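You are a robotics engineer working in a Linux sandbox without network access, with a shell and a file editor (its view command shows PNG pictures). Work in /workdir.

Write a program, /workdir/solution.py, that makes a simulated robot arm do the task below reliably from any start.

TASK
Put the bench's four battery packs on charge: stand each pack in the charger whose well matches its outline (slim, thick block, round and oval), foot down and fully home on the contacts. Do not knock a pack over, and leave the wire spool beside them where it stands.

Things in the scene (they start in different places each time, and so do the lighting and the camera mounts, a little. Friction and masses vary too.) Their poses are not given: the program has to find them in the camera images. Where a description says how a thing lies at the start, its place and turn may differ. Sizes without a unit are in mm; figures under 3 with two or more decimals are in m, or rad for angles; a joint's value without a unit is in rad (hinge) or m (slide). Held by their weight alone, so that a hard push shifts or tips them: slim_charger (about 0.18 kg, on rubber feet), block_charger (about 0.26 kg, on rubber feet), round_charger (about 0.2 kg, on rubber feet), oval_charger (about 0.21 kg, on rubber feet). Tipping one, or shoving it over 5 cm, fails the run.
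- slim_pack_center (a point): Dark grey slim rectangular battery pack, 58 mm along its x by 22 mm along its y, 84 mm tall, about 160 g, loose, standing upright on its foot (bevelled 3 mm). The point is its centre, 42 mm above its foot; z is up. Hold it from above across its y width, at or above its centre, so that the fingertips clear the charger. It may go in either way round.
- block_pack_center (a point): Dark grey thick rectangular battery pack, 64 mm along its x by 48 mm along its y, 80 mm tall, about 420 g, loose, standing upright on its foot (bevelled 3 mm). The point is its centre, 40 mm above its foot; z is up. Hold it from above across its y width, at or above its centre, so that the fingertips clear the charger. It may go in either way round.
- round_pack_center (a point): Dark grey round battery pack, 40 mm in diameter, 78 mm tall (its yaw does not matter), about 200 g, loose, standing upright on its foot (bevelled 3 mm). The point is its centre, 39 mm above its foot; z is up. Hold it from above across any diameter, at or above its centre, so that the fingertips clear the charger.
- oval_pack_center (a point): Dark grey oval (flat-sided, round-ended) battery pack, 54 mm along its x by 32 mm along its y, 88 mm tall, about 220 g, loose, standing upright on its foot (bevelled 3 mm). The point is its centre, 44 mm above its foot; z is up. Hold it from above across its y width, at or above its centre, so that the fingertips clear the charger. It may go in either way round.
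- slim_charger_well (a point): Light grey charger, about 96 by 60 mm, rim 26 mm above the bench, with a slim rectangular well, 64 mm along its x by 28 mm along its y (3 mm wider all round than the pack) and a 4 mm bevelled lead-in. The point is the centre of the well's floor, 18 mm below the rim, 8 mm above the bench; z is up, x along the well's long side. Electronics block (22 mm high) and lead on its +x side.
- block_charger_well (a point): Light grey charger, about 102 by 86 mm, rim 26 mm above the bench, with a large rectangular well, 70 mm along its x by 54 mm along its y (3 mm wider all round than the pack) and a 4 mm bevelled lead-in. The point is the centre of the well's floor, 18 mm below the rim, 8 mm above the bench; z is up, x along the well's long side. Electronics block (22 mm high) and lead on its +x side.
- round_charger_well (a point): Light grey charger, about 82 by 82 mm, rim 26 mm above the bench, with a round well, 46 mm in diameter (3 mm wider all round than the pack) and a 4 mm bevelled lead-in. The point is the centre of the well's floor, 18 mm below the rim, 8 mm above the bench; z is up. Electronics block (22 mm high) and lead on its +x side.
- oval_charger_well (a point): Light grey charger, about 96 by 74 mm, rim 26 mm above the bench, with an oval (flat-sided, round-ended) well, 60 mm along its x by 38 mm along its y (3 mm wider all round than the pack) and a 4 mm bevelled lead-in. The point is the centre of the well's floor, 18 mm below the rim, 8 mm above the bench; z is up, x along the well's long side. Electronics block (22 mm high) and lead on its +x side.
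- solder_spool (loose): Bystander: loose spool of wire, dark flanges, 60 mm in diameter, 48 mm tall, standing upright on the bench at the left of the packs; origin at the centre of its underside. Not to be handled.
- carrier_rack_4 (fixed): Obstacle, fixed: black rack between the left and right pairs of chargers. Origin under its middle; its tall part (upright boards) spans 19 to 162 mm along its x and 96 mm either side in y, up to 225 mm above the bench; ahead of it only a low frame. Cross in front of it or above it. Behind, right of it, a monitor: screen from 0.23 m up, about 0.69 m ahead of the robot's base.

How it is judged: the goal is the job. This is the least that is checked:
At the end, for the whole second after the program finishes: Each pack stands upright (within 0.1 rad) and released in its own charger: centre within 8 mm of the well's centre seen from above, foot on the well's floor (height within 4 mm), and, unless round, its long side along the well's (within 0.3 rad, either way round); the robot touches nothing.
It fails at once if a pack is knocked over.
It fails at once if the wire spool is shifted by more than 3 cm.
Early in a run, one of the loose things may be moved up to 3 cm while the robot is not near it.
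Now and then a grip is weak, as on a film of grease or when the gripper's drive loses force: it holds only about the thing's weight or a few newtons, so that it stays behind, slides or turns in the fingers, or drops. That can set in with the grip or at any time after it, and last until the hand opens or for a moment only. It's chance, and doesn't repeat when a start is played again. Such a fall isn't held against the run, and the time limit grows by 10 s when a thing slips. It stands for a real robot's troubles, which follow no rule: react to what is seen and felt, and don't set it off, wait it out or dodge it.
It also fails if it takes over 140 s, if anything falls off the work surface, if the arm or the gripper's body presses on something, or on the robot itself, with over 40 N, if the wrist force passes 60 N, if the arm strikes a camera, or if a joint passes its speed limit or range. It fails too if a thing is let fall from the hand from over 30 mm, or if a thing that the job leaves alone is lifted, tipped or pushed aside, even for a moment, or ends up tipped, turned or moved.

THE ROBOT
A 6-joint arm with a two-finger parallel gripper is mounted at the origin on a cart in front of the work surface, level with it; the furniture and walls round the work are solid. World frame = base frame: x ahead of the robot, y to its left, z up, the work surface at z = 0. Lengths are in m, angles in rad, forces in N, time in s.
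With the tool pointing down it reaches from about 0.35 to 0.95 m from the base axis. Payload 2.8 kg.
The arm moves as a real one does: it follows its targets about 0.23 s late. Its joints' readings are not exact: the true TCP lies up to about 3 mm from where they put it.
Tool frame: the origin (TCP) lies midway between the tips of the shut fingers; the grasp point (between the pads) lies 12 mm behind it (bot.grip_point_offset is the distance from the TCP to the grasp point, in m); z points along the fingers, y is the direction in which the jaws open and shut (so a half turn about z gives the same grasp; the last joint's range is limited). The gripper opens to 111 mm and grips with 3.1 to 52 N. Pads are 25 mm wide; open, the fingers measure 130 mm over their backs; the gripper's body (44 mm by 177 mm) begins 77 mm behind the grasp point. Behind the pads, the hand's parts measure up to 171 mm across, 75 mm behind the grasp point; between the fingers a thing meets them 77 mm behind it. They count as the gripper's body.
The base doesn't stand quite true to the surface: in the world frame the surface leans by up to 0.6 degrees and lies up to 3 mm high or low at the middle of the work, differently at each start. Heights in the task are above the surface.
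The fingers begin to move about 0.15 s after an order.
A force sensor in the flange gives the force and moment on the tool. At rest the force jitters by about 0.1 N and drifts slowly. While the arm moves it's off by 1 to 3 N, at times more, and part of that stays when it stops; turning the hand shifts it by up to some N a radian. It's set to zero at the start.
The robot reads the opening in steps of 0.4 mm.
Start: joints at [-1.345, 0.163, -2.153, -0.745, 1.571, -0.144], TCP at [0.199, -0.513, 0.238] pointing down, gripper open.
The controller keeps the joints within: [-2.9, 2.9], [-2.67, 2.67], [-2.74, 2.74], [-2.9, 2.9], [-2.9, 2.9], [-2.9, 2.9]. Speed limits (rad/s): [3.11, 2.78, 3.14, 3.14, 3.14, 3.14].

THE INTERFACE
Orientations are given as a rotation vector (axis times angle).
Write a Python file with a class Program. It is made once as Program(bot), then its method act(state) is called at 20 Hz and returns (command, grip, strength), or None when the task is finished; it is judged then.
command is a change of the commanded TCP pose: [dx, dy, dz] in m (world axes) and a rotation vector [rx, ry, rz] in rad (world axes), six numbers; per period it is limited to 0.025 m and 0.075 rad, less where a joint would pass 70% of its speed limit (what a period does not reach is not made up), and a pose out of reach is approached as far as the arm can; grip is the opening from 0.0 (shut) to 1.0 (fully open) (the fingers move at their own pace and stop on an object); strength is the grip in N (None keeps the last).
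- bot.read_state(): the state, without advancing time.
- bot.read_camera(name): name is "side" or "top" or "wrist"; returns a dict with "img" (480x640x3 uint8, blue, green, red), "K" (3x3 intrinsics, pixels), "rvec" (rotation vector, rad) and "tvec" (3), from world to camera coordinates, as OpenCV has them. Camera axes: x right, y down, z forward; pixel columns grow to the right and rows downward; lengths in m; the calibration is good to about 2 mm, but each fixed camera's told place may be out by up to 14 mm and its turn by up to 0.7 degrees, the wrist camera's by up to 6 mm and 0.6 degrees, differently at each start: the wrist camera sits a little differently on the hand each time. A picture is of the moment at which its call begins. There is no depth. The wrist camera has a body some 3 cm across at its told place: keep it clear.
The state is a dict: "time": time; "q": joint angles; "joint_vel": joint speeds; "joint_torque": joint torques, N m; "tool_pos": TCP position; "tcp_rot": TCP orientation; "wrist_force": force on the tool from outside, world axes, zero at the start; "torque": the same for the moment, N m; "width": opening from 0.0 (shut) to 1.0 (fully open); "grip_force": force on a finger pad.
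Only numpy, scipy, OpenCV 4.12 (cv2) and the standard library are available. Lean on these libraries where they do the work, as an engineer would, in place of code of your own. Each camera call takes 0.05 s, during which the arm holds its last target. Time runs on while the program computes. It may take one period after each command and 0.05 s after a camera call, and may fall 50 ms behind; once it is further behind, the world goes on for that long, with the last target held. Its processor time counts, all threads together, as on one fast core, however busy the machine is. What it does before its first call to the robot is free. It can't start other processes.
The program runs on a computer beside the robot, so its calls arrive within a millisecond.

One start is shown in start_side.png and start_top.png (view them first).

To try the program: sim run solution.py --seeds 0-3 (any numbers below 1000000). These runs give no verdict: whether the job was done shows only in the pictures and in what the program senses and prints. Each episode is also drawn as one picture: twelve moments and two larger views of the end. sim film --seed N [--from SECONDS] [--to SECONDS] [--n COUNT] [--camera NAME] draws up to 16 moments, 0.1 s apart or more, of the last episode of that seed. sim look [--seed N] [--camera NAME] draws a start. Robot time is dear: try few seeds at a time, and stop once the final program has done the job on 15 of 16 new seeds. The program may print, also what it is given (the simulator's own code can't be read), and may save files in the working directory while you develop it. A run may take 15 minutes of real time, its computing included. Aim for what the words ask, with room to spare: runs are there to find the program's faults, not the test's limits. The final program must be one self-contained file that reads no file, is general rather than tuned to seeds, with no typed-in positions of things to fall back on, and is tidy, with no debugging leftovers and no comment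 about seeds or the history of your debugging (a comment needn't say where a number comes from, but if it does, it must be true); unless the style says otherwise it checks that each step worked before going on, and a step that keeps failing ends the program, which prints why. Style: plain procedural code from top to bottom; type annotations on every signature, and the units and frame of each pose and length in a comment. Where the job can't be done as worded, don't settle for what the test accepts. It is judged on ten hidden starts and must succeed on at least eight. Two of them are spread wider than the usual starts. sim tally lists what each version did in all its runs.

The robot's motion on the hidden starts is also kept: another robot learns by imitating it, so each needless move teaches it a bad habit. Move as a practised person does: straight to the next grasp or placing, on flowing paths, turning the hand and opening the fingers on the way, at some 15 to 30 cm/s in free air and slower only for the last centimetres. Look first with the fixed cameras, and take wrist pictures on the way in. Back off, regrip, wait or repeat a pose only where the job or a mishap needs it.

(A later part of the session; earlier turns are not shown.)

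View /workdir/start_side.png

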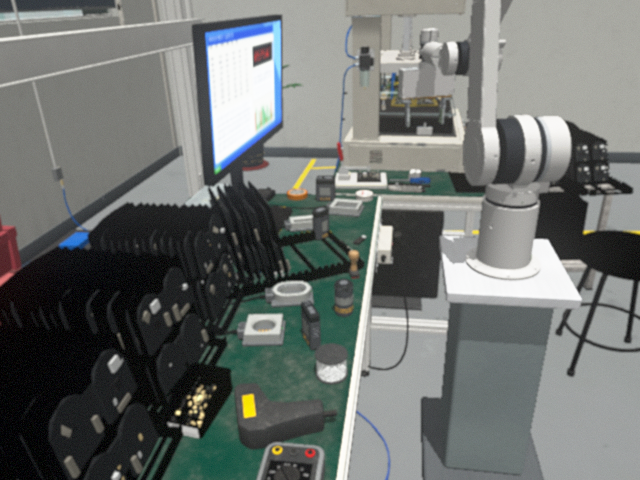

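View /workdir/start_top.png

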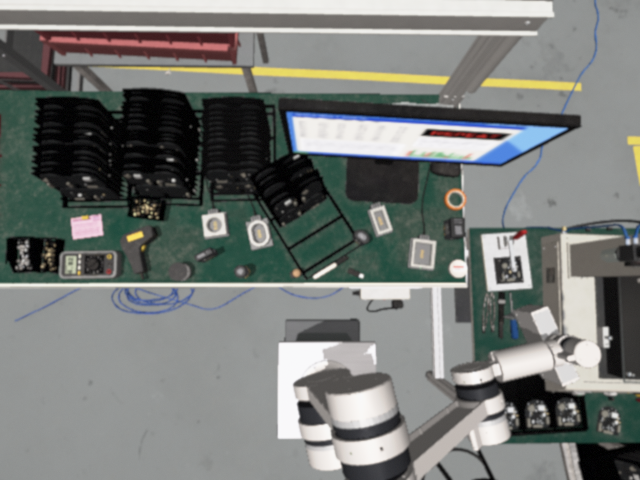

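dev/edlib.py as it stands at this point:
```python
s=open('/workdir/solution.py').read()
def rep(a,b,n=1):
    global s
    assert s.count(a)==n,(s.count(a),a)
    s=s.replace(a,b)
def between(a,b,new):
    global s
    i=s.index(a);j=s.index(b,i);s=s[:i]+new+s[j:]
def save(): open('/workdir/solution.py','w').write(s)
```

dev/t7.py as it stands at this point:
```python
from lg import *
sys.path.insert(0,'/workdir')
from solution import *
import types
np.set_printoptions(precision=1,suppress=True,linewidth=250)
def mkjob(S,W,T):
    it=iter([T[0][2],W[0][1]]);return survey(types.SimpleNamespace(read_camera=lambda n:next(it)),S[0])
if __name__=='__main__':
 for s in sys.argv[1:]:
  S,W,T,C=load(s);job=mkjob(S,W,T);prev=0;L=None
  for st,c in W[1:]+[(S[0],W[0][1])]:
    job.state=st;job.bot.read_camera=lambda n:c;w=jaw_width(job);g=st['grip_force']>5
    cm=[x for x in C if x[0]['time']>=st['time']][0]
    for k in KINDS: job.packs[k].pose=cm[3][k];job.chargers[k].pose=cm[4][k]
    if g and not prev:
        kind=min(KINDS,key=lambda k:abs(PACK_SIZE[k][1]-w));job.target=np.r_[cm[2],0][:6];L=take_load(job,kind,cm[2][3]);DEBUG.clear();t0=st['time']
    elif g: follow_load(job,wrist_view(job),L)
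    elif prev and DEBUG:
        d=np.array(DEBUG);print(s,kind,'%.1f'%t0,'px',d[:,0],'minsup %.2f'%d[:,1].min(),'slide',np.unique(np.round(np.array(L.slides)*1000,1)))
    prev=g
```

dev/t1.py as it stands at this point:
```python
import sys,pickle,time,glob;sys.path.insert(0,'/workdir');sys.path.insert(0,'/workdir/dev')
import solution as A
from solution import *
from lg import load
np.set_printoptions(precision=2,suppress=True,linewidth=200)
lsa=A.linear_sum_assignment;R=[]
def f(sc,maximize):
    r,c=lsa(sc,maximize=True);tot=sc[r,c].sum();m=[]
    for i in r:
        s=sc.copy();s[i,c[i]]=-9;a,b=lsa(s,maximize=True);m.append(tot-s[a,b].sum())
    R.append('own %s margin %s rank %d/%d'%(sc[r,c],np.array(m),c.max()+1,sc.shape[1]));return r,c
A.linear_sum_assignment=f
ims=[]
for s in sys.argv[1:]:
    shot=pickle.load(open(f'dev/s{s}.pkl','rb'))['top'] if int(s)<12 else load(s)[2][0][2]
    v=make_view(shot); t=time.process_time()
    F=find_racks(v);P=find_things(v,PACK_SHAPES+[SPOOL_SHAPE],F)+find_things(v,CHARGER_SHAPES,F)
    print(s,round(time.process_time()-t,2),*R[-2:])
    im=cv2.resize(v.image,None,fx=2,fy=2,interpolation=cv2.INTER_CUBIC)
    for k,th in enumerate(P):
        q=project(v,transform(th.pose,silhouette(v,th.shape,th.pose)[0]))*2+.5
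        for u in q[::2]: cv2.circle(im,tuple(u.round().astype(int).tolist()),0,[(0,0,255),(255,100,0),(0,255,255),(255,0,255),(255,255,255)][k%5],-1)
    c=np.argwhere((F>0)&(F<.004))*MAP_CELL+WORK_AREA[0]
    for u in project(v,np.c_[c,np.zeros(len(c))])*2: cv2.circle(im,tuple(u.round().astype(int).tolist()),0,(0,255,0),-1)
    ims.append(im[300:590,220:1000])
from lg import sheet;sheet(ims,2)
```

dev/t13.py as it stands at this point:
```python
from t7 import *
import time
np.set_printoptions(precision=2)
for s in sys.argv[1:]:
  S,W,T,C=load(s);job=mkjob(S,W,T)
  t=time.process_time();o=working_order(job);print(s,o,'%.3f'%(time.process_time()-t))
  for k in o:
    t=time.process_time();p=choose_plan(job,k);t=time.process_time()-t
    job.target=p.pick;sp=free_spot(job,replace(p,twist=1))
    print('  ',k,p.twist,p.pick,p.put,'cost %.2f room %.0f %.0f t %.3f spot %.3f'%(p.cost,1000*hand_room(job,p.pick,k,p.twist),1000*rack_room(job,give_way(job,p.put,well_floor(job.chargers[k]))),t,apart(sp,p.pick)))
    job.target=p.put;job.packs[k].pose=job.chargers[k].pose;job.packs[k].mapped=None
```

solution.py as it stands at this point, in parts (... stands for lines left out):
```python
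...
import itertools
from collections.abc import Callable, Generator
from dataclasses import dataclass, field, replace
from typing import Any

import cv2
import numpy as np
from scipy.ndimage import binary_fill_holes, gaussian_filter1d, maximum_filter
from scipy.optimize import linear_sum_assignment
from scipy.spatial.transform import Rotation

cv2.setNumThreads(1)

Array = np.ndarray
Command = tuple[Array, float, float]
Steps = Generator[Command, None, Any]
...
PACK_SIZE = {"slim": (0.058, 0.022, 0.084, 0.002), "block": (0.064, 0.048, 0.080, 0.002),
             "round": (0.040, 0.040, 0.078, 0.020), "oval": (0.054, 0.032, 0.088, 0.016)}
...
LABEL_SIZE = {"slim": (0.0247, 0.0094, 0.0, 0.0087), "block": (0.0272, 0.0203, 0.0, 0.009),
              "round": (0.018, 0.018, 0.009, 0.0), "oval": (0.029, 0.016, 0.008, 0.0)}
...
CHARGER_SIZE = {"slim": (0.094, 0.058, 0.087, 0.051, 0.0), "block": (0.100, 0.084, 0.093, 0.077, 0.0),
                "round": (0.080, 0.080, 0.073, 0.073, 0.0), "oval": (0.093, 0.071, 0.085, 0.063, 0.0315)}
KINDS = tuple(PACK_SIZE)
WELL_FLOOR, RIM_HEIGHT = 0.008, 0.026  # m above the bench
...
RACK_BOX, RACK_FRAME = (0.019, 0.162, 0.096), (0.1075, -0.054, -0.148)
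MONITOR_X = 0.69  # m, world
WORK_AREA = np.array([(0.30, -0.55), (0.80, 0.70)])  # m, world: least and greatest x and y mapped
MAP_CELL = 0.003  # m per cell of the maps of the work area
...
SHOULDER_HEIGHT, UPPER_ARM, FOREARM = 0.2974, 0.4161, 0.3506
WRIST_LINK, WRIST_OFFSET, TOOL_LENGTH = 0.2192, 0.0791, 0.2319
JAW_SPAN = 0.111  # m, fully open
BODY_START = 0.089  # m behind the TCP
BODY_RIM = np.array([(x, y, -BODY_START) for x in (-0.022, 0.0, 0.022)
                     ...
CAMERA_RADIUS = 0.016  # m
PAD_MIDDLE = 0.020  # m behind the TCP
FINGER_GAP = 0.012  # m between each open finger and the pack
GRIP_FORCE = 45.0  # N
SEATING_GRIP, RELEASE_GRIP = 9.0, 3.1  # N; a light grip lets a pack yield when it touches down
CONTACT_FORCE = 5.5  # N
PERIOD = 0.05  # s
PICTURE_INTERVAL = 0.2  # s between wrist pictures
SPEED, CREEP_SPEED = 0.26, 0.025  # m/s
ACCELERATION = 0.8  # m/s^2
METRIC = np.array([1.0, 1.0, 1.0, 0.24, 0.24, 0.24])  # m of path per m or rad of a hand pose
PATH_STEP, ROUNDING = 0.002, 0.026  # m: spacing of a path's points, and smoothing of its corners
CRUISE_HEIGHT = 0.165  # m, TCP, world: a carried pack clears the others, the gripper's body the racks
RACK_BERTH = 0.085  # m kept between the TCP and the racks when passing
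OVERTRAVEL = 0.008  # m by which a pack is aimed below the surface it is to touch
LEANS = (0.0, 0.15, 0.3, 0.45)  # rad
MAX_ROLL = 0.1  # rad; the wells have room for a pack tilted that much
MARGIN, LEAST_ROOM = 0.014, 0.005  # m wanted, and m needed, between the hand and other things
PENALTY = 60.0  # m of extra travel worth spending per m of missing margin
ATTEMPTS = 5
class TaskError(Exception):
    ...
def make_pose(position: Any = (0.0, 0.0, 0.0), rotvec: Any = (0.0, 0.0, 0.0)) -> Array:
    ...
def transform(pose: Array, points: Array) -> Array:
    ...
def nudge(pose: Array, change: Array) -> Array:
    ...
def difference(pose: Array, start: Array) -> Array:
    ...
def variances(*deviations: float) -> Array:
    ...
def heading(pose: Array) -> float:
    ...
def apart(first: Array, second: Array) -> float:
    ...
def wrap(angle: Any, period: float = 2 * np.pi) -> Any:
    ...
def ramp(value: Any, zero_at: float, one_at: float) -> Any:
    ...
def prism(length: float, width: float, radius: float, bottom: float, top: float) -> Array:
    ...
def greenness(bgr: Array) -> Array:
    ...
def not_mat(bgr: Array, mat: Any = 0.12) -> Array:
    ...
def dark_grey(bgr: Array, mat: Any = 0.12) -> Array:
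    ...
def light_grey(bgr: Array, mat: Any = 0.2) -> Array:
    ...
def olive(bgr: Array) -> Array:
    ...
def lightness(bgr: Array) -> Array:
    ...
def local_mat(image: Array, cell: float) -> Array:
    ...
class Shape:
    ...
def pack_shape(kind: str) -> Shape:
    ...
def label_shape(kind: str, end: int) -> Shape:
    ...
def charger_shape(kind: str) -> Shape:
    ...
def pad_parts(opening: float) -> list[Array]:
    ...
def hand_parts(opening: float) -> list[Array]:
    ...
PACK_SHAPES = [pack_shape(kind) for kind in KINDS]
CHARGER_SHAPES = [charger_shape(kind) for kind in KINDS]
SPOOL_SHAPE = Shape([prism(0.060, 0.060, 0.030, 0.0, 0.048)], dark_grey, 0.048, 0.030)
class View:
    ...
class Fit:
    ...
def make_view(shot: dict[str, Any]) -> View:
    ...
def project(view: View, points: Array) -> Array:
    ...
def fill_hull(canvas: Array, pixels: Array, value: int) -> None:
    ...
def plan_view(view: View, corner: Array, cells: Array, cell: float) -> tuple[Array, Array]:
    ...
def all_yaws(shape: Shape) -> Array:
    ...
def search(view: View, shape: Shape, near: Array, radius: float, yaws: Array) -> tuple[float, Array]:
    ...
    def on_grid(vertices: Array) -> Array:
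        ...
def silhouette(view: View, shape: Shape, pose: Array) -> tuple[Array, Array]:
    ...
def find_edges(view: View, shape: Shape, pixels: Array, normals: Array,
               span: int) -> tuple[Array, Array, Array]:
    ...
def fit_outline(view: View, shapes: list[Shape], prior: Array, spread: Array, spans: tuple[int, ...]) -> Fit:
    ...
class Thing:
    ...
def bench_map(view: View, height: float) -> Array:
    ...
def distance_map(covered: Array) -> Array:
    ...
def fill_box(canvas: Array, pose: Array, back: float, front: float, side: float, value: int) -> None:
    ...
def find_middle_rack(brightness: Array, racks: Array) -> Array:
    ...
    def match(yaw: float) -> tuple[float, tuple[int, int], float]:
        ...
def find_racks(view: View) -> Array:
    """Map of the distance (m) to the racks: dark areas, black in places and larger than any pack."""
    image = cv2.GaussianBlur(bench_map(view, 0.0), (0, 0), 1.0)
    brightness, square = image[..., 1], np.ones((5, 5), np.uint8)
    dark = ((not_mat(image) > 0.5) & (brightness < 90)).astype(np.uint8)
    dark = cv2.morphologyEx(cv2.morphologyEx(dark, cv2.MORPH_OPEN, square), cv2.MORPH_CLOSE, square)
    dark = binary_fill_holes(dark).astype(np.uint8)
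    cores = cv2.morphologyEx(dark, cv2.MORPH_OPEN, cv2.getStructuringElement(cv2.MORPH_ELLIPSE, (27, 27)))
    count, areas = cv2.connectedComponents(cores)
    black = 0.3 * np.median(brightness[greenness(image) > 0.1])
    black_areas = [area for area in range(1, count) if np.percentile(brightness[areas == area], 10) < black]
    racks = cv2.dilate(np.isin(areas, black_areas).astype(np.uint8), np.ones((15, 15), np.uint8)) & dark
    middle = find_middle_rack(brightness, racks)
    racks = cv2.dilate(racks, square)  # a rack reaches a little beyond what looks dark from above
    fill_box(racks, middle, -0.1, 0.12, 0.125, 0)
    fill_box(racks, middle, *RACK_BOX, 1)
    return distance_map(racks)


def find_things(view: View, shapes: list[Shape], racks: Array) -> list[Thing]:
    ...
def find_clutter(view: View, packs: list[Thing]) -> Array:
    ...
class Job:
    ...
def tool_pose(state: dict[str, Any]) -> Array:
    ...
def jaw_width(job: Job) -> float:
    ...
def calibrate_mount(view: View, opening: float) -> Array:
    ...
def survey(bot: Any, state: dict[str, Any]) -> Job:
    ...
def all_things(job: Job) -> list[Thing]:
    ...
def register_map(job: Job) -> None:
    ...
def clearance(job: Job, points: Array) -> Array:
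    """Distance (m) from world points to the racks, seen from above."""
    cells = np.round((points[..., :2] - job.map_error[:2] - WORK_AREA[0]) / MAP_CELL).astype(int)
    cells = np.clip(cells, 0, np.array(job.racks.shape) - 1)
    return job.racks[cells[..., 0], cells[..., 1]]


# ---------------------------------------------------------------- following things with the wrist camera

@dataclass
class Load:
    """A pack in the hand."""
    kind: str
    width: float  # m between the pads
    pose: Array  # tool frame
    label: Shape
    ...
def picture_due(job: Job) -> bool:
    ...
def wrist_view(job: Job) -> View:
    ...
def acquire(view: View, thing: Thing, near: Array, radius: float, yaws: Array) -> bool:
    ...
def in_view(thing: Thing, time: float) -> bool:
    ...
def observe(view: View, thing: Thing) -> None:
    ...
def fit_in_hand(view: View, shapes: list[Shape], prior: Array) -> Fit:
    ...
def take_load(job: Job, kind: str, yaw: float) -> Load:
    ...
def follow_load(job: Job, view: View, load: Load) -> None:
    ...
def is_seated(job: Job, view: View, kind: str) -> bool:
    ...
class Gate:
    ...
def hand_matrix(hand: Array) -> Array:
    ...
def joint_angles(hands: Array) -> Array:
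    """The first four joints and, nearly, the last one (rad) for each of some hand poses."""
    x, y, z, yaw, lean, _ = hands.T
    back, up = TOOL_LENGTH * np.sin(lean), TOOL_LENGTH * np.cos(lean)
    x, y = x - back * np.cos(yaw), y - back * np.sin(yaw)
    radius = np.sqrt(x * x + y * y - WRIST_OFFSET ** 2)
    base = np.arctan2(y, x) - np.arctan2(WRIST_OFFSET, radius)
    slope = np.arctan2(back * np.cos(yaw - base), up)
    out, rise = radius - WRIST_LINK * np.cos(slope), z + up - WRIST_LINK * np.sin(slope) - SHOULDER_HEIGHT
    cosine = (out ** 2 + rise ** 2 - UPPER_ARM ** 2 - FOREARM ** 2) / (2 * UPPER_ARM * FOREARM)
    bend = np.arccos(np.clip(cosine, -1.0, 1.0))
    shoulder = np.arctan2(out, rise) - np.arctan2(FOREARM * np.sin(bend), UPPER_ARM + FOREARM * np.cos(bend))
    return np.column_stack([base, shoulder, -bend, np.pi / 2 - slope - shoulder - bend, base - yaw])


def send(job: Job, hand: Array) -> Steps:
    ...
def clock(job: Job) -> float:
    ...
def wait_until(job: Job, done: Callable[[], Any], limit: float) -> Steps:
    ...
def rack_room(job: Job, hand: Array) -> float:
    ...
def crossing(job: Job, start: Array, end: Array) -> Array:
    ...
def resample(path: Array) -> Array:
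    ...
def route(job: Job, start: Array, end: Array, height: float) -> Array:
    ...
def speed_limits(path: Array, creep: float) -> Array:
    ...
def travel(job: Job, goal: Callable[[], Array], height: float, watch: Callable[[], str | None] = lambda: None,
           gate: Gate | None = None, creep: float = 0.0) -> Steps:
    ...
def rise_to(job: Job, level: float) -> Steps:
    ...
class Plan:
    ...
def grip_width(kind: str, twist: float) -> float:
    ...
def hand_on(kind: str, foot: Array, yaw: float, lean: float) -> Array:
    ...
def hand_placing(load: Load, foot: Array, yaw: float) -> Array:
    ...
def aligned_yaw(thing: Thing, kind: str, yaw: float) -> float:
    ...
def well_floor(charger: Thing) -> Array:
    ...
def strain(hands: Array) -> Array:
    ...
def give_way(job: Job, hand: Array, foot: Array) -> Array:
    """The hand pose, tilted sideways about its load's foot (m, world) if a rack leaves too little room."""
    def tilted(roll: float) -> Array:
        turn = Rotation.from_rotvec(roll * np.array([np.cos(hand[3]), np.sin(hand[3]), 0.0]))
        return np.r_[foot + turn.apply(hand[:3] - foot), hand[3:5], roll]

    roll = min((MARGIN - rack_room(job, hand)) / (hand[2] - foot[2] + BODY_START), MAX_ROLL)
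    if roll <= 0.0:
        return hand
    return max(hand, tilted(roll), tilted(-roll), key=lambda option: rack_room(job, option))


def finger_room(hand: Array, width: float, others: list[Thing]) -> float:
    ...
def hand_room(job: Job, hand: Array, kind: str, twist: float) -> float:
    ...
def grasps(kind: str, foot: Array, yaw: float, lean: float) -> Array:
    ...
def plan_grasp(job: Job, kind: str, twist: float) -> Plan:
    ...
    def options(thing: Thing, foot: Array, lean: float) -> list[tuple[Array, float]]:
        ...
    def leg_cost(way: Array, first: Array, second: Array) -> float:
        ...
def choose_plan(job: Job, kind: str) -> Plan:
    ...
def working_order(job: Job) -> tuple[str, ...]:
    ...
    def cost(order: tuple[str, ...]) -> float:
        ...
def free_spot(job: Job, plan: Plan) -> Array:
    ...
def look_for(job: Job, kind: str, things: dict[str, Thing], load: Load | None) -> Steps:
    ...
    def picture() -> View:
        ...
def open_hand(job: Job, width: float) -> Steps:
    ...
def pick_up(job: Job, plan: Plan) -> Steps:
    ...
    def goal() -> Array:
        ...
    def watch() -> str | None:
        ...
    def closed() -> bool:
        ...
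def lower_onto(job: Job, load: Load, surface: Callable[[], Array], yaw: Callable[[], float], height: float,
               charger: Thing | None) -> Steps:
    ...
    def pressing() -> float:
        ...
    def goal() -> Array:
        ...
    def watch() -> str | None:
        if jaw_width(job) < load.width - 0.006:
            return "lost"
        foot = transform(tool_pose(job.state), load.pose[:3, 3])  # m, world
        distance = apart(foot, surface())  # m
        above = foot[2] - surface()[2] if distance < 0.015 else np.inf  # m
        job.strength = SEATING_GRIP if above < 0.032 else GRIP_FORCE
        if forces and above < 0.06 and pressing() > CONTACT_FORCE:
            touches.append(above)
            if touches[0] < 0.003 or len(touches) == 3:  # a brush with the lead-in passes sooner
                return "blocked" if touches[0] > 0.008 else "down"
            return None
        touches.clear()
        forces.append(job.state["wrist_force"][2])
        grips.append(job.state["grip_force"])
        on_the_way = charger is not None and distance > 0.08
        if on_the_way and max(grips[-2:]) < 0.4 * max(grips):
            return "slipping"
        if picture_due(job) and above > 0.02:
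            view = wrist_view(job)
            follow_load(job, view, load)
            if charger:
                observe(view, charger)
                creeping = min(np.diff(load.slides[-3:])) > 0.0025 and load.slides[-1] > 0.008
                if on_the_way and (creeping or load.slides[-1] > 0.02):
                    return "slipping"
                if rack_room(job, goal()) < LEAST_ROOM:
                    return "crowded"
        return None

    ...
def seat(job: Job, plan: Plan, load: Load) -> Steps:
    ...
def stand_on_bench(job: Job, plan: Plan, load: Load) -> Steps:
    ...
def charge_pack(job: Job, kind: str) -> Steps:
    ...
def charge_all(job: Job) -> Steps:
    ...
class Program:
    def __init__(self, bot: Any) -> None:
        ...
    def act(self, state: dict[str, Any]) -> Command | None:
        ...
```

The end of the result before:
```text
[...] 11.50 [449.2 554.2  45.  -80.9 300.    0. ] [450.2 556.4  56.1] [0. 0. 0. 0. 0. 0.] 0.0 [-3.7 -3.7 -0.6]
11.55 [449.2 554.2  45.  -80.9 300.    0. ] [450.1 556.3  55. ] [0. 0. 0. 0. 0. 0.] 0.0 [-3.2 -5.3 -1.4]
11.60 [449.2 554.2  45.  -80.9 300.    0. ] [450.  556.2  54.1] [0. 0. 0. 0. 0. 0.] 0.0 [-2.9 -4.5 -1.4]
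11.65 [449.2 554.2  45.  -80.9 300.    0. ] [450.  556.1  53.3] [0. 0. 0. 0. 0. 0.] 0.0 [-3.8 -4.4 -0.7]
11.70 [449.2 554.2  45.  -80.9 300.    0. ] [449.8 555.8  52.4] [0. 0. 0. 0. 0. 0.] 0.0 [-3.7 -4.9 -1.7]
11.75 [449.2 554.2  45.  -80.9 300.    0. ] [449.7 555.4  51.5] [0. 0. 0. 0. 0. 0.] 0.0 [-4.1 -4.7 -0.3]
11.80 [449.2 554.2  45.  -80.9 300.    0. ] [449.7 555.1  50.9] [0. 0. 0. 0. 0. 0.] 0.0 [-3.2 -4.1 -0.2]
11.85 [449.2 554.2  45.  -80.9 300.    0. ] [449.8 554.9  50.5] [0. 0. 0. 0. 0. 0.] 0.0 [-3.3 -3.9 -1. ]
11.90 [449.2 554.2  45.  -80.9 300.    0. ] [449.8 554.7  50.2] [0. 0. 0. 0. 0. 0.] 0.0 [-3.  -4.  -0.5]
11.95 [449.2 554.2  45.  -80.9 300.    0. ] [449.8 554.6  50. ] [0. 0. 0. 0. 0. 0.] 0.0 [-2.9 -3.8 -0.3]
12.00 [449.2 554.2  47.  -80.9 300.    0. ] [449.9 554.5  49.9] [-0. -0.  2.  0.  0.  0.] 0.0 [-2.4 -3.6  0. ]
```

```bash
cd /workdir && cat > dev/ed8.py <<'E'
from edlib import *
between('''    x, y, z, yaw, lean, _ = hands.T''','''    radius = np.sqrt(''','''    x, y, z, yaw, lean, roll = hands.T
    back, right, up = TOOL_LENGTH * np.array([np.sin(lean), np.cos(lean) * np.sin(roll),
                                              np.cos(lean) * np.cos(roll)])  # m from the TCP to the wrist
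    x, y = x - back * np.cos(yaw) + right * np.sin(yaw), y - back * np.sin(yaw) - right * np.cos(yaw)
''')
rep("np.arctan2(back * np.cos(yaw - base), up)","np.arctan2(back * np.cos(yaw - base) - right * np.sin(yaw - base), up)")
rep('''    racks = cv2.dilate(racks, square)  #''','''    racks = cv2.morphologyEx(racks, cv2.MORPH_OPEN, np.ones((5, 45), np.uint8))  # a low tray is narrower
    racks = cv2.dilate(racks, square)  #''')
between('''    cells = np.round((points[..., :2]''','''

# ---------------------------------------------------------------- following''','''    cells = (points[..., :2] - job.map_error[:2] - WORK_AREA[0]) / MAP_CELL
    distances = map_coordinates(job.racks, cells.reshape(-1, 2).T, order=1, mode="nearest")
    return distances.reshape(cells.shape[:-1])
''')
rep("gaussian_filter1d, maximum_filter","gaussian_filter1d, map_coordinates, maximum_filter")
rep('''    return max(hand, tilted(roll), tilted(-roll), key=lambda option: rack_room(job, option))
''','''    return max(hand, tilted(roll), tilted(-roll),
               key=lambda option: rack_room(job, option) - 0.05 * abs(option[5]))
''')
rep('''            if touches[0] < 0.003 or len(touches) == 3:  # a brush with the lead-in passes sooner
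''','''            if touches[0] < 0.003 or len(touches) == 3:  # a mere brush with the lead-in is over sooner
''')
save()
E
cd dev; python3 ed8.py; cd ..; awk 'length>112{print NR": "$0}' solution.py; export OMP_NUM_THREADS=1; python3 - <<'E'
import sys;sys.path.insert(0,'dev')
from t7 import *
S,W,T,C=load(101);E=[]
for st in S:
    R=tool_pose(st)[:3,:3];y,r,l=Rotation.from_matrix(R@np.diag([1,-1,-1])).as_euler('ZXY')
    h=np.r_[st['tool_pos'],y,r*0-l,r];assert np.abs(hand_matrix(h)[:3,:3]-R).max()<1e-6
    E.append(np.r_[(joint_angles(h[None])[0,:4]-st['q'][:4]),r])
E=np.array(E);print(np.abs(E).max(0)*1000,np.abs(E[np.abs(E[:,4])>.04]).max(0)*1000)
E
python3 dev/t1.py 0 1 2 3 4 5 6 7 8 9 10 11 12 13 14 15 16 17 101 | cut -c1-170;python3 dev/t13.py 101 12 10 5
```

View /workdir/dev/z.png

```text
1086:         if picture_due(job) and tcp[2] > pack.pose[2, 3] + pack.shape.height - 0.01 and apart(tcp, goal()) < 0.33:
[ 0.1  0.5  0.1  0.6 72.4] [ 0.1  0.2  0.1  0.2 72.4]
0 2.71 own [0.71 0.88 0.89 0.83 0.81] margin [0.15 0.41 0.24 0.17 0.44] rank 10/15 own [0.97 0.92 1.01 0.93] margin [0.55 0.53 0.56 0.52] rank 4/10
1 2.69 own [0.9  0.88 0.92 0.75 0.76] margin [0.31 0.34 0.23 0.12 0.41] rank 8/15 own [0.86 0.83 1.02 1.03] margin [0.47 0.44 0.57 0.57] rank 4/10
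2 2.75 own [0.8  0.84 0.91 0.89 0.78] margin [0.24 0.36 0.32 0.25 0.39] rank 11/15 own [1.07 1.01 1.07 1.08] margin [0.65 0.58 0.64 0.65] rank 5/10
3 2.81 own [0.81 0.85 0.88 0.96 0.75] margin [0.25 0.38 0.22 0.38 0.42] rank 9/15 own [0.89 0.77 0.95 1.02] margin [0.47 0.38 0.53 0.61] rank 9/10
4 2.85 own [0.84 0.81 0.85 0.89 0.79] margin [0.29 0.39 0.17 0.25 0.46] rank 5/15 own [0.96 1.   0.96 1.  ] margin [0.52 0.6  0.53 0.56] rank 4/10
5 2.84 own [0.83 0.83 0.89 0.87 0.69] margin [0.13 0.27 0.18 0.27 0.3 ] rank 7/15 own [0.88 0.98 1.1  1.  ] margin [0.44 0.57 0.66 0.56] rank 5/10
6 2.61 own [0.79 0.84 0.87 0.86 0.7 ] margin [0.26 0.37 0.23 0.26 0.38] rank 8/15 own [0.89 1.04 0.91 1.02] margin [0.47 0.7  0.5  0.64] rank 4/10
7 2.77 own [0.8  0.87 0.9  0.9  0.73] margin [0.22 0.42 0.19 0.29 0.35] rank 8/15 own [1.   1.08 1.19 1.03] margin [0.64 0.69 0.81 0.67] rank 6/10
8 2.88 own [0.82 0.76 0.9  0.91 0.74] margin [0.28 0.32 0.21 0.29 0.4 ] rank 9/15 own [0.99 0.97 0.95 0.93] margin [0.61 0.58 0.51 0.51] rank 5/10
9 2.98 own [0.81 0.85 0.92 0.82 0.67] margin [0.19 0.31 0.18 0.22 0.3 ] rank 8/15 own [0.97 0.97 1.   0.9 ] margin [0.51 0.5  0.57 0.41] rank 4/10
10 2.7 own [0.83 0.77 0.91 0.93 0.71] margin [0.29 0.2  0.25 0.31 0.36] rank 9/15 own [0.97 0.81 0.94 1.03] margin [0.57 0.46 0.55 0.63] rank 5/10
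11 2.88 own [0.9  0.76 0.9  0.97 0.77] margin [0.35 0.31 0.14 0.29 0.47] rank 8/15 own [1.04 0.85 1.17 1.09] margin [0.64 0.47 0.82 0.64] rank 4/10
12 3.26 own [0.89 0.87 0.92 0.94 0.72] margin [0.34 0.44 0.26 0.31 0.4 ] rank 5/15 own [0.99 1.   1.   1.01] margin [0.6 0.6 0.6 0.6] rank 4/10
13 2.84 own [0.82 0.78 0.86 0.9  0.76] margin [0.29 0.33 0.23 0.31 0.43] rank 8/15 own [0.92 0.92 1.05 1.08] margin [0.48 0.5  0.64 0.62] rank 6/10
14 3.51 own [0.78 0.94 0.96 0.92 0.67] margin [0.21 0.49 0.28 0.21 0.26] rank 6/15 own [0.92 1.04 1.   1.04] margin [0.51 0.6  0.59 0.61] rank 4/10
15 2.82 own [0.83 0.84 0.84 0.84 0.71] margin [0.31 0.31 0.19 0.31 0.36] rank 7/15 own [0.95 0.82 0.98 0.96] margin [0.5  0.39 0.56 0.49] rank 4/10
16 3.16 own [0.75 0.79 0.95 0.97 0.74] margin [0.18 0.35 0.25 0.32 0.4 ] rank 8/15 own [0.85 0.91 0.99 1.03] margin [0.46 0.52 0.54 0.62] rank 8/10
17 2.83 own [0.77 0.83 0.92 0.83 0.69] margin [0.23 0.28 0.28 0.2  0.35] rank 8/15 own [0.98 0.98 1.04 1.01] margin [0.59 0.62 0.75 0.66] rank 4/10
101 2.74 own [0.71 0.89 0.85 0.92 0.74] margin [0.12 0.44 0.2  0.28 0.37] rank 9/15 own [0.89 1.   1.09 1.04] margin [0.42 0.61 0.68 0.56] rank 4/10
101 ('slim', 'oval', 'block', 'round') 0.012
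   slim 0.0 [ 0.36 -0.3   0.04 -1.31  0.15  0.  ] [0.53 0.46 0.05 0.   0.15 0.  ] cost 1.38 room 40 23 t 0.025 spot 0.202
   oval 0.0 [ 0.43  0.34  0.05 -0.52  0.    0.  ] [ 0.46 -0.34  0.05  0.26  0.    0.  ] cost 0.92 room 41 120 t 0.016 spot 0.003
   block 0.0 [ 0.43 -0.21  0.04  1.83  0.15  0.  ] [0.56 0.31 0.05 0.26 0.15 0.  ] cost 1.21 room 107 14 t 0.025 spot 0.001
   round 0.0 [0.48 0.09 0.04 0.   0.15 0.  ] [ 0.55 -0.15  0.05  0.    0.15  0.  ] cost 0.64 room 15 53 t 0.061 spot 0.036
12 ('round', 'slim', 'block', 'oval') 0.017
   round 0.0 [ 0.38 -0.27  0.04 -1.05  0.    0.  ] [ 0.52 -0.35  0.05 -1.05  0.    0.  ] cost 0.58 room 119 103 t 0.049 spot 0.000
   slim 0.0 [ 0.46 -0.1   0.04  0.52  0.    0.  ] [0.52 0.42 0.05 0.26 0.   0.  ] cost 1.00 room 103 29 t 0.025 spot 0.009
   block 0.0 [0.39 0.31 0.04 1.31 0.3  0.  ] [0.55 0.28 0.05 0.26 0.3  0.  ] cost 1.48 room 89 14 t 0.031 spot 0.001
   oval 0.0 [0.42 0.18 0.05 0.52 0.   0.  ] [ 0.54 -0.2   0.05 -0.26  0.    0.  ] cost 0.64 room 42 49 t 0.015 spot 0.006
10 ('oval', 'slim', 'block', 'round') 0.014
   oval 0.0 [ 0.38 -0.32  0.05 -2.09  0.3   0.  ] [0.53 0.26 0.05 0.   0.3  0.  ] cost 2.07 room 226 12 t 0.027 spot 0.016
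   slim 0.0 [0.43 0.18 0.04 0.79 0.   0.  ] [ 0.47 -0.26  0.05  0.26  0.    0.  ] cost 0.72 room 16 109 t 0.014 spot 0.027
   block 0.0 [ 0.51 -0.08  0.04  0.52  0.    0.  ] [ 0.5   0.42  0.05 -0.26  0.    0.  ] cost 0.74 room 45 49 t 0.013 spot 0.001
   round 0.0 [0.4  0.25 0.04 0.   0.   0.  ] [ 0.5  -0.39  0.05  0.    0.    0.  ] cost 0.85 room 73 77 t 0.053 spot 0.000
5 ('slim', 'block', 'round', 'oval') 0.017
   slim 0.0 [ 0.41 -0.24  0.04 -0.26  0.15  0.  ] [ 0.52  0.26  0.05 -0.26  0.15  0.  ] cost 1.13 room 49 17 t 0.020 spot 0.001
   block 0.0 [0.47 0.09 0.04 0.52 0.15 0.  ] [0.53 0.4  0.05 0.26 0.15 0.  ] cost 0.74 room 16 43 t 0.021 spot 0.033
   round 0.0 [0.38 0.26 0.04 0.   0.   0.  ] [ 0.5  -0.09  0.05  0.    0.    0.  ] cost 0.60 room 108 83 t 0.048 spot 0.000
   oval 0.0 [ 0.5  -0.21  0.05  0.26  0.    0.  ] [ 0.5  -0.36  0.05  0.    0.    0.  ] cost 0.30 room 67 83 t 0.016 spot 0.000
```

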